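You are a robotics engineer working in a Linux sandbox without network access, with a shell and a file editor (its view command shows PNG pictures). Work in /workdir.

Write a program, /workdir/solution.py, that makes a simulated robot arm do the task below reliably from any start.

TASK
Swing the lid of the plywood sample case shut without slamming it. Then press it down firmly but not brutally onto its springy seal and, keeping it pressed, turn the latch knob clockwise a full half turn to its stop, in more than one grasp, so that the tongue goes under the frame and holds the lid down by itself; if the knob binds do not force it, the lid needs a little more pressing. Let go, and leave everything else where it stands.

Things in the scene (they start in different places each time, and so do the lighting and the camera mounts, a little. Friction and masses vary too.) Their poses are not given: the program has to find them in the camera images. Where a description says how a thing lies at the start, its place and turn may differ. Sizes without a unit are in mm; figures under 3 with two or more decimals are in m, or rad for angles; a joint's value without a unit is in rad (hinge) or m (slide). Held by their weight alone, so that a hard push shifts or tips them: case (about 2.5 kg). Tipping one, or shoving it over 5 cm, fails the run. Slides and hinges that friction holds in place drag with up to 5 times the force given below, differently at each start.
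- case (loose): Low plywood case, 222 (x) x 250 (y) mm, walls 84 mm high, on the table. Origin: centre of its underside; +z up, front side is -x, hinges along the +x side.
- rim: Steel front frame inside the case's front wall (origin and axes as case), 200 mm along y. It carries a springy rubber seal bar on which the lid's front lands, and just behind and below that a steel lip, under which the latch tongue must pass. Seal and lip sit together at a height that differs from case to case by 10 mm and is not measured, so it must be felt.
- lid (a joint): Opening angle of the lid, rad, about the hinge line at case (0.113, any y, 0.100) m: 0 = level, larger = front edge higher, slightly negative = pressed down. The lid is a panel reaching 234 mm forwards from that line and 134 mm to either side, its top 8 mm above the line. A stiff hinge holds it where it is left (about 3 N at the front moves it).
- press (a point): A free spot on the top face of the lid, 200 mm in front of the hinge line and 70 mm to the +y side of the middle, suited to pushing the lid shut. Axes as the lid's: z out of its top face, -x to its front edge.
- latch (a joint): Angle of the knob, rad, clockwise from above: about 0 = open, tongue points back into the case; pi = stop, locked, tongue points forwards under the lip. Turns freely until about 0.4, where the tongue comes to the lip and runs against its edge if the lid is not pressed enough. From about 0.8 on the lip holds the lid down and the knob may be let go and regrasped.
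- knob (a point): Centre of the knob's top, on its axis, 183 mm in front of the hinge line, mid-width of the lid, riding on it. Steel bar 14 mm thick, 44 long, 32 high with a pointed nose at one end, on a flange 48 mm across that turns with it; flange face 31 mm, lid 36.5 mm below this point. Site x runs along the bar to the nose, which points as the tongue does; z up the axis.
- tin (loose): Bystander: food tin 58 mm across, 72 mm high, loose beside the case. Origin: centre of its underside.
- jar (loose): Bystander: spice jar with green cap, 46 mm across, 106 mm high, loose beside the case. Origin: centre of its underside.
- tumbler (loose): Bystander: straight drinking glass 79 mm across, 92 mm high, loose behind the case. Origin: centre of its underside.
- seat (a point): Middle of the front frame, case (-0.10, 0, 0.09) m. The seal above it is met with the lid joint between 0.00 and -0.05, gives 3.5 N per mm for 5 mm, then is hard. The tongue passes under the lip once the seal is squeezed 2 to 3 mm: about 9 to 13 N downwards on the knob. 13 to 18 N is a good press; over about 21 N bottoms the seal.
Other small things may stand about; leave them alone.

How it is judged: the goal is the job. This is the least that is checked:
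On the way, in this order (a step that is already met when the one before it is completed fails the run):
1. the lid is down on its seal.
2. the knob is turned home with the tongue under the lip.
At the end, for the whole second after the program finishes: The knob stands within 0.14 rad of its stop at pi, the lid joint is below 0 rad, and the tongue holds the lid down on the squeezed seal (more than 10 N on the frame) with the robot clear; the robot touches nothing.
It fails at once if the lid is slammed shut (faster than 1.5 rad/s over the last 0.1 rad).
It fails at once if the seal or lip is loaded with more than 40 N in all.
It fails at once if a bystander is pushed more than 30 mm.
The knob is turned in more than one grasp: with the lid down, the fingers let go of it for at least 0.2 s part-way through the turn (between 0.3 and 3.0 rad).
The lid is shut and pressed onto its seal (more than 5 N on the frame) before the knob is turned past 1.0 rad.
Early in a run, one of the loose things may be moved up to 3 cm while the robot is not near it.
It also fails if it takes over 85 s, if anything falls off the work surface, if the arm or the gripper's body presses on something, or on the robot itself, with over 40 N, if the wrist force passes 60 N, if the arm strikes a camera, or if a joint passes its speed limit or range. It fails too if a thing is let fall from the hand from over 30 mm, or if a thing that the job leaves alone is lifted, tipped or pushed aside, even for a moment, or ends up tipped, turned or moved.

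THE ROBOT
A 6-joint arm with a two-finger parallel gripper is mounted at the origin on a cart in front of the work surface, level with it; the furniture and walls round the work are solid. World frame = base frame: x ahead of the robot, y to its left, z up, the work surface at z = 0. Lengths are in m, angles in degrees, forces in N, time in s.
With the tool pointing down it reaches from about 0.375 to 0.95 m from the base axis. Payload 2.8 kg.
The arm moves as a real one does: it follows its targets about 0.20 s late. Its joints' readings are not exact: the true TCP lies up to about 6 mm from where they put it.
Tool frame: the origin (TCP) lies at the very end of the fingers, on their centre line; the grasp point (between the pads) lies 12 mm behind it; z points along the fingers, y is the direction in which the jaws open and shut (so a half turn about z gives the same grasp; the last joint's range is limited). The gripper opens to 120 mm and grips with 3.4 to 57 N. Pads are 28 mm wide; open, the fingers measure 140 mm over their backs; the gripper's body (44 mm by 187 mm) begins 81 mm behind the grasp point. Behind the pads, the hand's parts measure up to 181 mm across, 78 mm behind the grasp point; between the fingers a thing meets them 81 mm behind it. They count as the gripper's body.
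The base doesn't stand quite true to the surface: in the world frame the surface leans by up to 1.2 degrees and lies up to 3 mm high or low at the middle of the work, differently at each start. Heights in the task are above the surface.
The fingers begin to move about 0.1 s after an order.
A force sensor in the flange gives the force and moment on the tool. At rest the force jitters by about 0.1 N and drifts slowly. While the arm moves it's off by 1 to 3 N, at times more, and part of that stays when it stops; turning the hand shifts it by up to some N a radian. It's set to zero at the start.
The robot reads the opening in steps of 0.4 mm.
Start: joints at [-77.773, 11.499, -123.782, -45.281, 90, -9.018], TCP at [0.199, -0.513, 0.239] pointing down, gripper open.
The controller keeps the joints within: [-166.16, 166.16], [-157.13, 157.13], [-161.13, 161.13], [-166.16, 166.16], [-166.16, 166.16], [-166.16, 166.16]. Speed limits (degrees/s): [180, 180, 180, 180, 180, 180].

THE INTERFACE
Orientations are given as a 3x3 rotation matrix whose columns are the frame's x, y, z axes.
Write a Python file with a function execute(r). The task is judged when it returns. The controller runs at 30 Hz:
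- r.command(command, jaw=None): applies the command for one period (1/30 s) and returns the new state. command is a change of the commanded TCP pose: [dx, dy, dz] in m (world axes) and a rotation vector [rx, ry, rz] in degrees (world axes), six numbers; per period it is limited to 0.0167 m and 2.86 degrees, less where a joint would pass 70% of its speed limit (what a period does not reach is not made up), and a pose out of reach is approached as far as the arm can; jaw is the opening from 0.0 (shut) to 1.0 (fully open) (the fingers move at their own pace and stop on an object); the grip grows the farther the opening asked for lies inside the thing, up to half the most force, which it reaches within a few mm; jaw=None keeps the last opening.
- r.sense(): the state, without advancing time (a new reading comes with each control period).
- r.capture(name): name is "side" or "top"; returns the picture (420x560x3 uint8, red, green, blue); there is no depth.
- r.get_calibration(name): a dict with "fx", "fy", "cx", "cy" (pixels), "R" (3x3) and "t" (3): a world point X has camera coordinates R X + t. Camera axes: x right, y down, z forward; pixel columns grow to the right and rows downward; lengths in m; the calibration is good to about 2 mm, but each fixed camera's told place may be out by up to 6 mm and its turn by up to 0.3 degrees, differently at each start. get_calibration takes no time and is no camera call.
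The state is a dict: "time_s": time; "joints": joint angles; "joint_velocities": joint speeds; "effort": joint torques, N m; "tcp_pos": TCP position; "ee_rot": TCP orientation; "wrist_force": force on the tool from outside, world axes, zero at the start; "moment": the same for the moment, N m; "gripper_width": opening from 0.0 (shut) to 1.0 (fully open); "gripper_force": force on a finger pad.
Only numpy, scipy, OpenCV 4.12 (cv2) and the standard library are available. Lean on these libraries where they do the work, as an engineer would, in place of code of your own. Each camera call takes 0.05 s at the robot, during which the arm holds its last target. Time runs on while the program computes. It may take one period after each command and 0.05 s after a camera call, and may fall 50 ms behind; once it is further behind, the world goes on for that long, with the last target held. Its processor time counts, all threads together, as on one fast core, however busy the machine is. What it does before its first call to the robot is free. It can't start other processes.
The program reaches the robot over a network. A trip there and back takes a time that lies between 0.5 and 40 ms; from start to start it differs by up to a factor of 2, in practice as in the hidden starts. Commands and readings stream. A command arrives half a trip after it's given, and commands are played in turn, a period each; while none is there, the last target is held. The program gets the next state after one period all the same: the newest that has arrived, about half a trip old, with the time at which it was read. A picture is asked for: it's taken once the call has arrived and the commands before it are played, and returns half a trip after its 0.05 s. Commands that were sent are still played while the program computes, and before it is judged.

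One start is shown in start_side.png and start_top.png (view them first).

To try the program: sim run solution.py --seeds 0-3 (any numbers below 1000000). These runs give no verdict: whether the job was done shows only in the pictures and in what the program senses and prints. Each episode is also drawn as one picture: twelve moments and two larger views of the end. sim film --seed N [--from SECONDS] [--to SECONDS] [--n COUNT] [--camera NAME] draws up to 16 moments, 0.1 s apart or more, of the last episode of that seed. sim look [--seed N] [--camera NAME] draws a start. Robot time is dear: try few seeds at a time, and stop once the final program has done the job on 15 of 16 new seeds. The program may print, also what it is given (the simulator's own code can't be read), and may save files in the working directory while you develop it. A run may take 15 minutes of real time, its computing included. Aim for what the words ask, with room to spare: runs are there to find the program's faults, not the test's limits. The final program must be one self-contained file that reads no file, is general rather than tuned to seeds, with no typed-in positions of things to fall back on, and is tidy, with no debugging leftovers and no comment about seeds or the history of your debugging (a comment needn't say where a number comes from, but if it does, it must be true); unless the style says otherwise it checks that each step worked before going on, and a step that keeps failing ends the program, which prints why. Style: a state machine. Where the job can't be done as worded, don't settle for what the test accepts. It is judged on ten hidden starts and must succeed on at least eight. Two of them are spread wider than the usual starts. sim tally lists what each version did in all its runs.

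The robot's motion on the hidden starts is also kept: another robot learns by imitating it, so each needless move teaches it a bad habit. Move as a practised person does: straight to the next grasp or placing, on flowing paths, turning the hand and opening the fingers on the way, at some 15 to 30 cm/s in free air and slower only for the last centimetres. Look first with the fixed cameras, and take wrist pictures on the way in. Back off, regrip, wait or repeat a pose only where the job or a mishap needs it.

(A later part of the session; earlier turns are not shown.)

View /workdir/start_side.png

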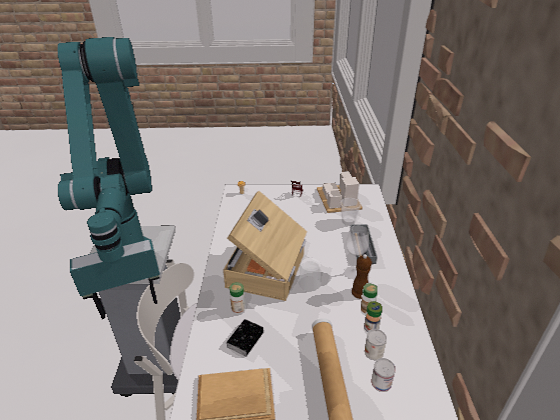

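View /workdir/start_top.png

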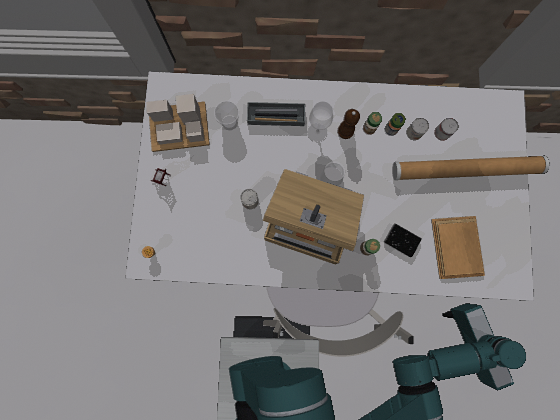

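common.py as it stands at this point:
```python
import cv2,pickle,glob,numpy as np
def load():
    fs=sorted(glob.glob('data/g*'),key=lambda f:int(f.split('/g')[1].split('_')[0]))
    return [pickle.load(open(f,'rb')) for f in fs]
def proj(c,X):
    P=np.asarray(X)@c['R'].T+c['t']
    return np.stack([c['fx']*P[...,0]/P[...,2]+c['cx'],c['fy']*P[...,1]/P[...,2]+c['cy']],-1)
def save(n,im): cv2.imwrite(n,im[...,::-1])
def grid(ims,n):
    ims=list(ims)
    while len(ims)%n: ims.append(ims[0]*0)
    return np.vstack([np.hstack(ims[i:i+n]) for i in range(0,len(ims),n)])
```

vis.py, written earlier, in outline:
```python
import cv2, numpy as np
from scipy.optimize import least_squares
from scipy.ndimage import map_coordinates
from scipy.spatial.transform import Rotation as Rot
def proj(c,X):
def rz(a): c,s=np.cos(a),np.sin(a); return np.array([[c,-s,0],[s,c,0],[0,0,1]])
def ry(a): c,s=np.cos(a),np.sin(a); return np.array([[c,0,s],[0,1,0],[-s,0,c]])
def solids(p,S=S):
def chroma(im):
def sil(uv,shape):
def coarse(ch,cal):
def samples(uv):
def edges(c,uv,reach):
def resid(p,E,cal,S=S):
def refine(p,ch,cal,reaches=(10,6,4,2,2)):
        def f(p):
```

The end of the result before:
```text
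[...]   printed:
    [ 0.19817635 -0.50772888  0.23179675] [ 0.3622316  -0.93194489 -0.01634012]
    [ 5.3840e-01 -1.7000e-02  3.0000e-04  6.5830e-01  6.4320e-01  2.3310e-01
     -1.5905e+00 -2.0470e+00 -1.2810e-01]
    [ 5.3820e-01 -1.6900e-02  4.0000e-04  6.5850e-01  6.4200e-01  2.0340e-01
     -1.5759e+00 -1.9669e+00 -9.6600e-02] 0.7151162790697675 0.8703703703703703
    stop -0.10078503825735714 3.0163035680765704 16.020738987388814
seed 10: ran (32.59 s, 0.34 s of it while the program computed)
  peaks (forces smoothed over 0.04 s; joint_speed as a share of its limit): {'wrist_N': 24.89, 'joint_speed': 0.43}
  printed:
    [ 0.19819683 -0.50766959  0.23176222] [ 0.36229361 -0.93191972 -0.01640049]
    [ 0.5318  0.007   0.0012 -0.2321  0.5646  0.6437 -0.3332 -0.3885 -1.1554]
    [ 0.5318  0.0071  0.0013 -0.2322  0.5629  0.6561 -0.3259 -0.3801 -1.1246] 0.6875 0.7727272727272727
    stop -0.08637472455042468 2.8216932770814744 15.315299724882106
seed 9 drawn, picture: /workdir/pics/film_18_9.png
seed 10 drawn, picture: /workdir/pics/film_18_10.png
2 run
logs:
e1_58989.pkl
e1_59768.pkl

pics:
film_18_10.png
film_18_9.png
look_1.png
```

```bash
cd /workdir; cat > pl.py <<'E'
import cv2,numpy as np
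COL=[(0,0,220),(0,160,0),(220,0,0),(0,0,0),(200,0,200),(0,160,200)]
def plot(t,panels,tags=None,W=1700,H=230):
    out=[]
    for name,Y in panels:
        Y=np.asarray(Y,float).reshape(len(t),-1);im=np.full((H,W,3),255,np.uint8)
        lo,hi=np.nanmin(Y),np.nanmax(Y)+1e-9
        X=60+(t-t[0])/(t[-1]-t[0])*(W-70);fy=lambda y:H-15-(y-lo)/(hi-lo)*(H-30)
        st=10**np.floor(np.log10((hi-lo)/2));st*=(1 if (hi-lo)/st<9 else 2)
        for g in np.arange(np.ceil(lo/st)*st,hi,st):
            cv2.line(im,(60,int(fy(g))),(W,int(fy(g))),(220,220,220));cv2.putText(im,"%.3g"%round(g,6),(2,int(fy(g))+4),0,.4,(0,0,0))
        for s in np.arange(np.ceil(t[0]),t[-1]):
            x=int(np.interp(s,t,X));cv2.line(im,(x,0),(x,H),(235,235,235));cv2.putText(im,"%d"%s,(x,H-2),0,.35,(0,0,0))
        if tags:
            for i in range(len(t)):
                if i==0 or tags[i]!=tags[i-1]: cv2.line(im,(int(X[i]),0),(int(X[i]),H),(150,150,150));cv2.putText(im,tags[i],(int(X[i]),24),0,.4,(90,90,90))
        for k in range(Y.shape[1]): cv2.polylines(im,[np.c_[X,fy(Y[:,k])].astype(np.int32)],False,COL[k],1,cv2.LINE_AA)
        cv2.putText(im,name,(65,11),0,.45,(0,0,0));out.append(im)
    return np.vstack(out)
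E
cat > v1.py <<'E'
import pickle,glob;from pl import *;from common import *
o=[];ims=[]
for f in sorted(glob.glob('logs/e1*')):
    L,I=pickle.load(open(f,'rb'));g=lambda k:np.array([l[k] for l in L]);t=g('time_s')
    o.append(plot(t,[('F',g('wrist_force')),('M',g('moment')),('tcp-cmd mm',np.clip(1e3*(g('tcp_pos')-g('c')[:,:3]),-12,12)),('w,gf',np.c_[g('gripper_width')*120,g('gripper_force')])],[l['tag'] for l in L],H=210))
    for n in('side','top'):
      for i in I[1:]:
        if i['tag'] in('above-90','around'):continue
        u=proj(i['cal'][n],i['s']['tcp_pos']+[0,0,.04]).astype(int);ims.append(cv2.resize(i['im'][n][u[1]-60:u[1]+60,u[0]-60:u[0]+60],None,fx=3,fy=3,interpolation=cv2.INTER_NEAREST))
    print(I[2]['s']['ee_rot'],I[-1]['s']['gripper_width']*120)
cv2.imwrite('a.png',np.vstack(o));save('b.png',grid(ims,5))
E
python v1.py
```

View /workdir/a.png

View /workdir/b.png

View /workdir/pics/film_18_9.png

```text
[[ 9.73205714e-01 -2.29922684e-01  2.48956909e-03]
 [-2.29921837e-01 -9.73208897e-01 -6.24972162e-04]
 [ 2.56656607e-03  3.58201803e-05 -9.99996706e-01]] 13.828780812791472
[[ 0.79049819  0.61245523  0.00334844]
 [ 0.61246116 -0.79049995 -0.00107753]
 [ 0.001987    0.00290258 -0.99999381]] 13.455029980013324
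```

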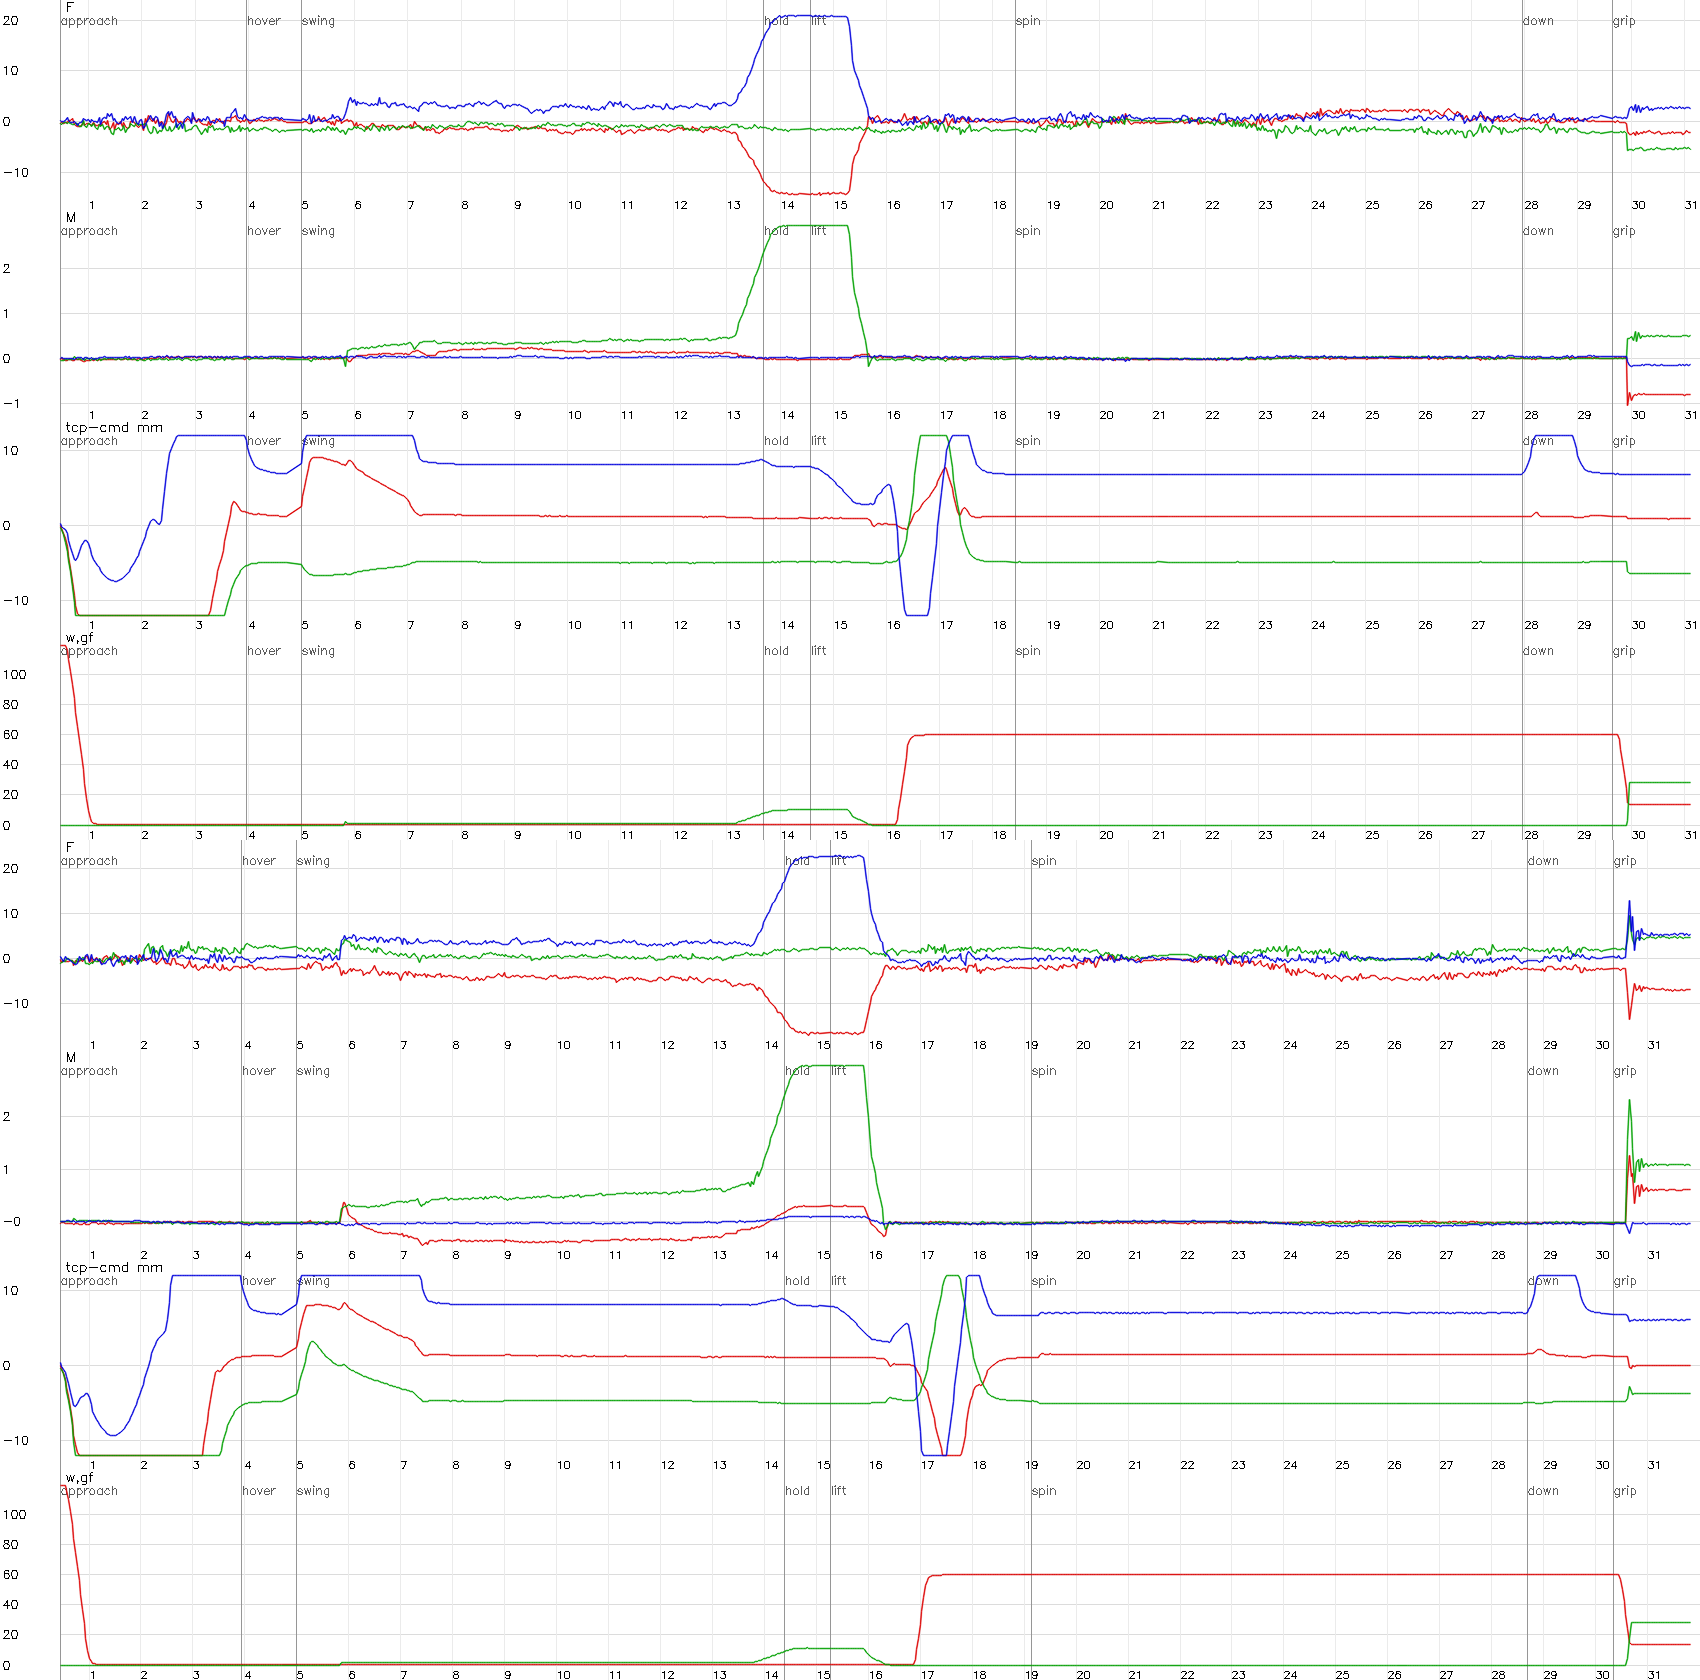

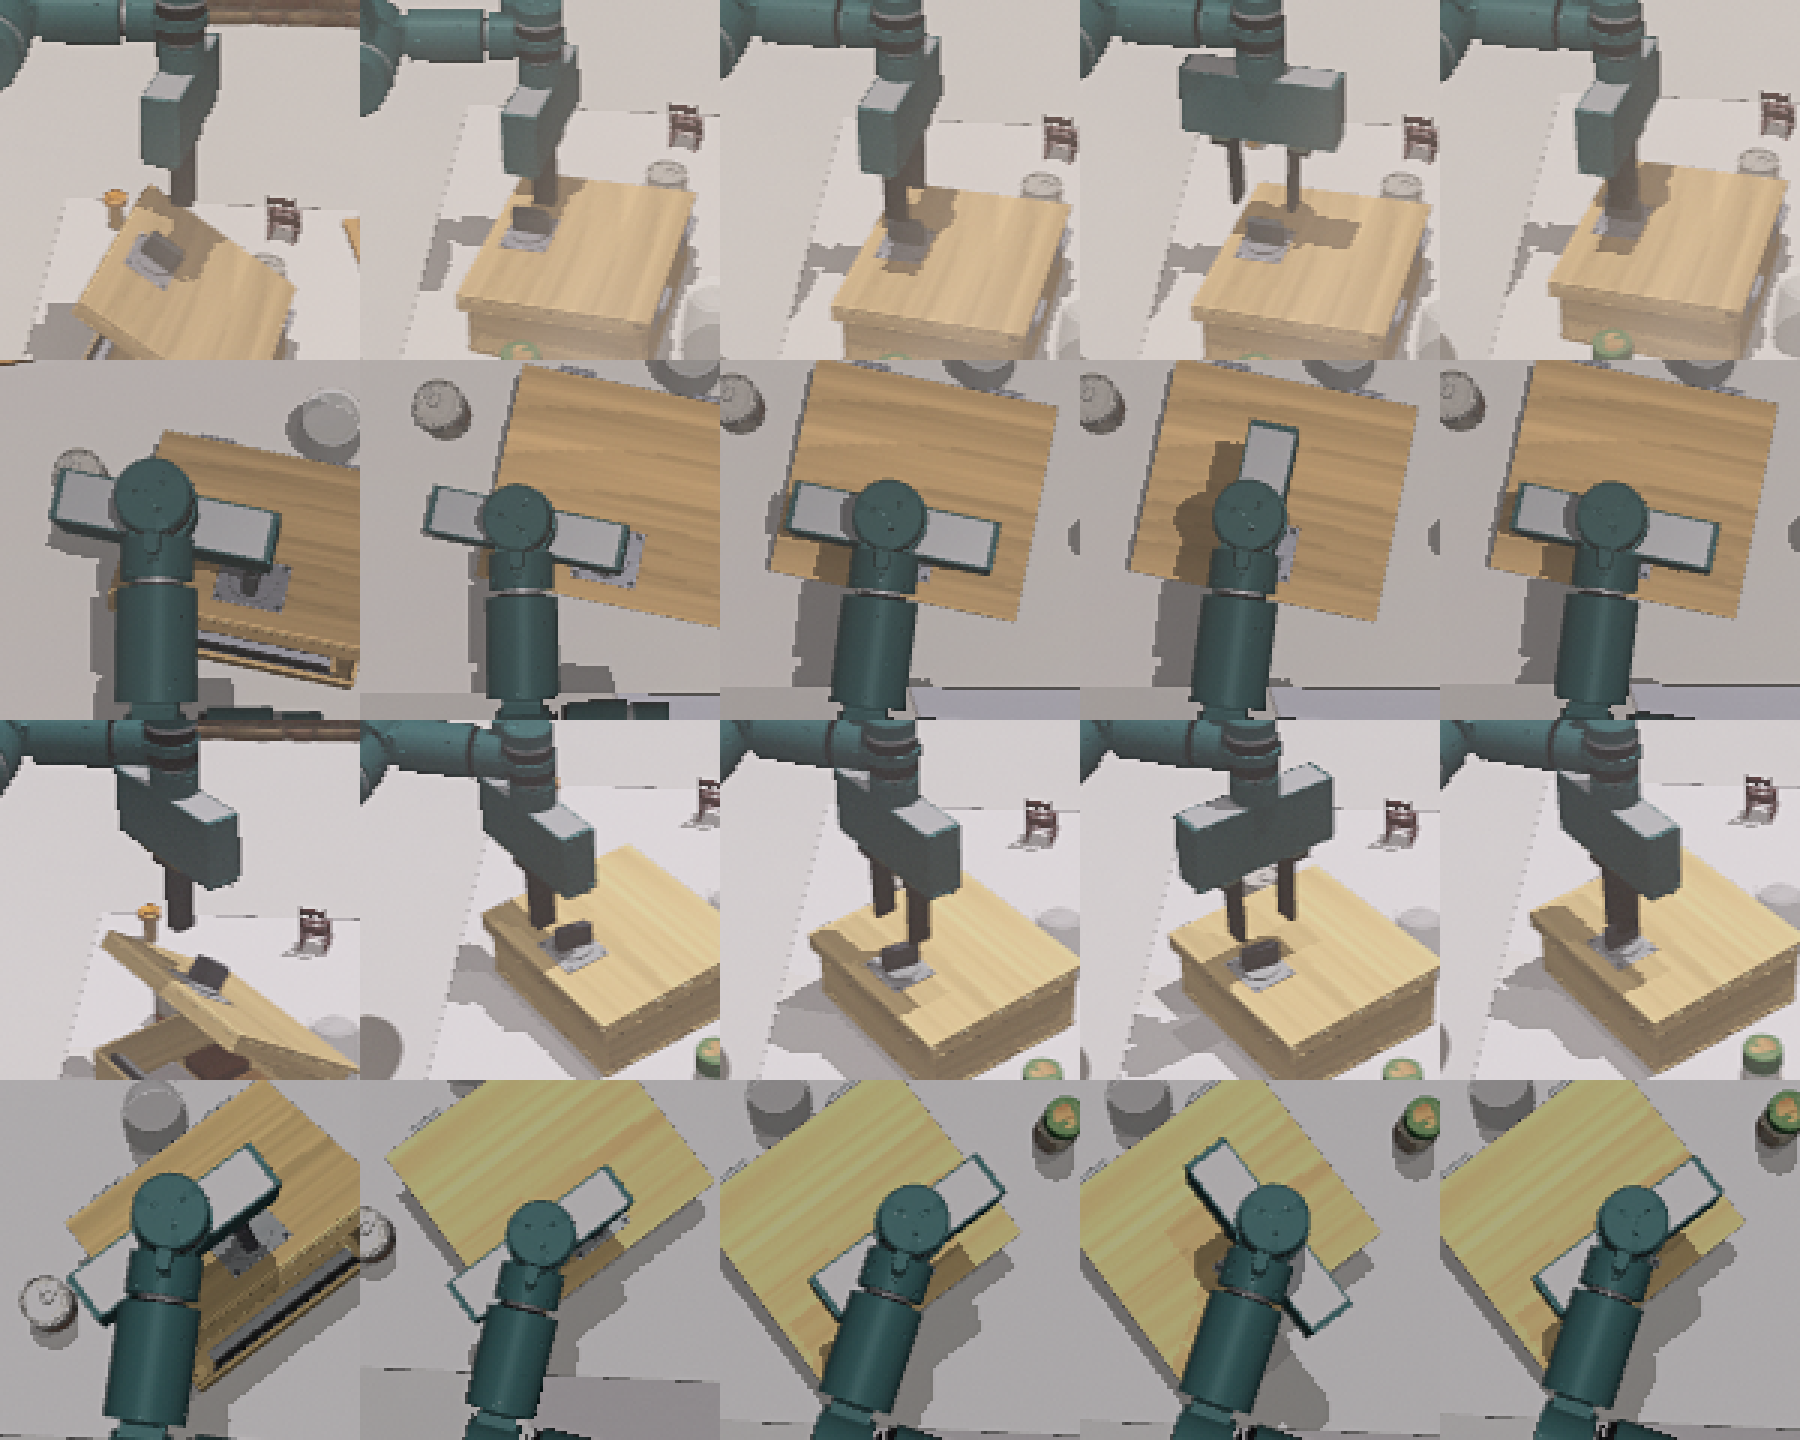

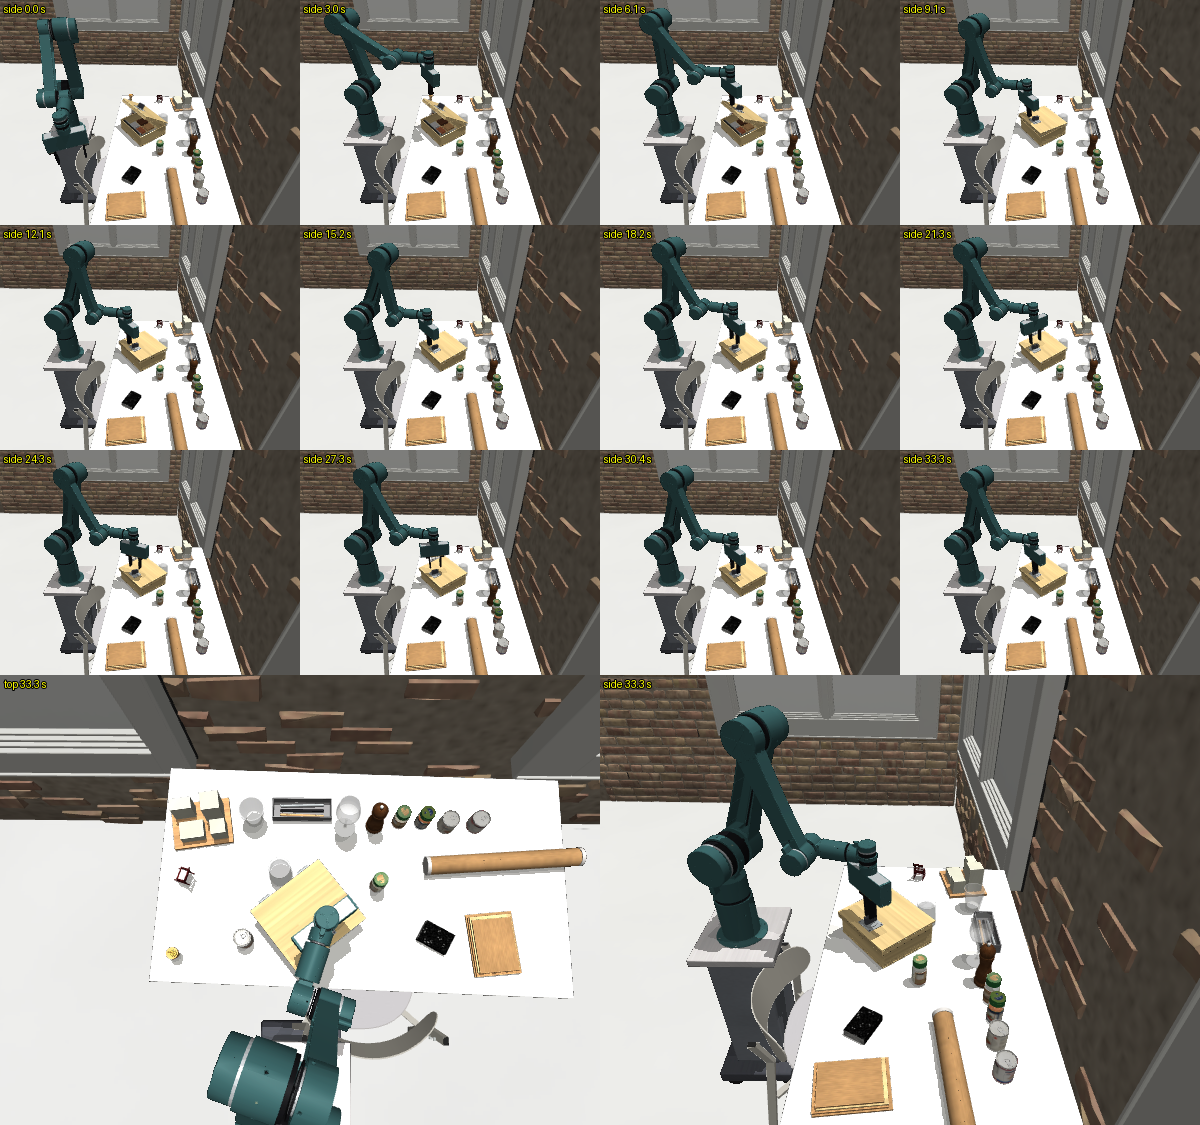

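```bash
cd /workdir; cat > v2.py <<'E'
import pickle,glob;from pl import *;from common import *
f=sorted(glob.glob('logs/e1*'))[0]
L,I=pickle.load(open(f,'rb'));L=[l for l in L if 12.5<l['time_s']<16.1];g=lambda k:np.array([l[k] for l in L]);t=g('time_s')
d=lambda x:x-x[0]
cv2.imwrite('a.png',plot(t,[('F',g('wrist_force')),('z cmd,tcp',1e3*np.c_[d(g('c')[:,2]),d(g('tcp_pos')[:,2])]),('x cmd tcp, y',1e3*np.c_[d(g('c')[:,0]),d(g('tcp_pos')[:,0]),d(g('c')[:,1]),d(g('tcp_pos')[:,1])]),('j',d(g('joints'))),('eff',d(g('effort')))],[l['tag'] for l in L],W=1300))
E
python v2.py
cat > hand.py <<'E'
from vis import *
H=dict(hx=.022,hy=.0935,z0=-.093,z1=-.16,fx=.014,fy=.010)
def hsolids(s,off,H=H):
    w=s['gripper_width']*.06+H['fy']
    V=np.array([[i*H['hx'],j*H['hy'],k] for i in(-1,1) for j in(-1,1) for k in(H['z0'],H['z1'])]+[[i*H['fx'],j*w,k] for i in(-1,1) for j in(-1,1) for k in(0,-.093)])
    return V@s['ee_rot'].T+s['tcp_pos']+off
def hedges(im,uv,reach):
    c=np.log(im[...,0].astype(np.float32)+20)
    s=samples(np.vstack([uv,np.zeros((4,2))+[[0,0],[1,0],[1,1],[0,1]]]));i=s[:,0].astype(int);j=s[:,1].astype(int);t=s[:,2:3];n=s[:,3:]
    q=uv[i]*(1-t)+uv[j]*t
    o=np.arange(-reach-1,reach+1.01,.25)
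    P=q[:,None]+o[None,:,None]*n[:,None]
    v=map_coordinates(c,[P[...,1],P[...,0]],order=1)
    g=v[:,8:]-v[:,:-8]
    ok=v[:,8:]>np.log(110)
    v=np.exp(v)
    b=np.where(ok,g,0).argmax(1);r=np.arange(len(b));good=(g[r,b]>.3)&ok[r,b]
    W=v[r[:,None],b[:,None]+np.arange(9)];lo=W.min(1,keepdims=True);W=np.maximum.accumulate(np.where(np.arange(9)<W.argmin(1)[:,None],lo,W),1)
    fr=(W-lo)/(W[:,-1:]-lo+1e-6)
    pos=o[b]+2-.25*(fr.sum(1)-.5)
    return i[good],j[good],t[good],n[good],(q+pos[:,None]*n)[good],good.mean()
def hres(uv,E):
    i,j,t,n,q,_=E
    return ((uv[i]*(1-t)+uv[j]*t-q)*n).sum(1)
def hfit(I,p,off=np.zeros(3),reaches=(6,4,2,1.5)):
    cal=I['cal'];N=('top','side')
    U=lambda off,k:proj(cal[N[k]],hsolids(I['s'],off))+p[5+2*k:7+2*k]
    for re in reaches:
        E=[hedges(I['im'][N[k]],U(off,k),re) for k in(0,1)]
        off=least_squares(lambda o:np.r_[hres(U(o,0),E[0]),hres(U(o,1),E[1])],off,loss='cauchy',f_scale=max(.5,re/4),x_scale=.003).x
    return off,E
if __name__=='__main__':
    import pickle,glob;from common import save,grid
    np.set_printoptions(precision=1,suppress=True)
    F=[]
    for f in sorted(glob.glob('logs/e1*')):
        L,I=pickle.load(open(f,'rb'))
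        for i in I[1:]: F.append([i,I[0]['p'],*hfit(i,I[0]['p'])])
    N=('top','side');ks=['hx','hy','z0','z1','fx','fy']
    for it in range(4):
        def f(v):
            h=dict(zip(ks,v));O=v[6:].reshape(-1,3)
            return np.concatenate([hres(proj(I['cal'][N[k]],hsolids(I['s'],o,h))+p[5+2*k:7+2*k],E[k]) for (I,p,_,E),o in zip(F,O) for k in(0,1) if I['tag']in('hover','pressed') or 1])
        v=least_squares(f,np.r_[[H[k] for k in ks],np.ravel([f[2] for f in F])],loss='cauchy',f_scale=.5,x_scale=.003).x
        H.update(zip(ks,v));print(v[:6]*1e3)
        for f_ in F: f_[2:]=hfit(f_[0],f_[1])
    ims=[]
    for I,p,off,E in F:
        print(I['tag'],off*1e3,E[0][5].round(2),E[1][5].round(2))
        if I['tag'] in('hover','pressed','above'):
          for k in(0,1):
            uv=proj(I['cal'][N[k]],hsolids(I['s'],off))+p[5+2*k:7+2*k];c=uv.mean(0).astype(int)-45;z=5
            o=cv2.resize(I['im'][N[k]][c[1]:c[1]+90,c[0]:c[0]+90],None,fx=z,fy=z,interpolation=0)
            T=lambda u:np.round((u-c+.5)*z-.5).astype(np.int32)
            for s in(slice(0,8),slice(8,16)): cv2.polylines(o,[cv2.convexHull(T(uv[s]))],True,(255,0,0))
            for q in E[k][4]: cv2.circle(o,tuple(map(int,T(q))),2,(255,255,0),-1)
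            ims.append(o)
    save('b.png',grid(ims,4))
E
python hand.py
```

View /workdir/a.png

View /workdir/b.png

```text
[  22.5   93.2  -98.5 -176.5   13.9    9.8]
[  22.2   92.9  -98.8 -181.6   13.6    9.8]
[  22.2   92.8  -98.7 -182.2   13.6    9.7]
[  22.2   92.8  -98.5 -182.    13.6    9.7]
hover [1.3 4.  7.3] 0.66 0.82
pressed [2.1 5.3 6.7] 0.75 0.71
above [2.  4.1 6.7] 0.83 0.68
above90 [2.2 4.6 5.8] 0.54 0.72
above-90 [2.2 4.6 5.8] 0.55 0.74
around [2.1 4.4 6.2] 0.82 0.62
grip [2.  4.4 6.7] 0.78 0.64
hover [4.3 4.5 6. ] 0.65 0.71
pressed [5.  4.1 4.3] 0.61 0.7
above [4.6 4.2 5.6] 0.68 0.67
above90 [4.4 2.8 5.8] 0.75 0.72
above-90 [4.3 2.8 6. ] 0.74 0.71
around [4.8 4.3 4.7] 0.65 0.66
grip [4.8 4.3 4.8] 0.65 0.66
```

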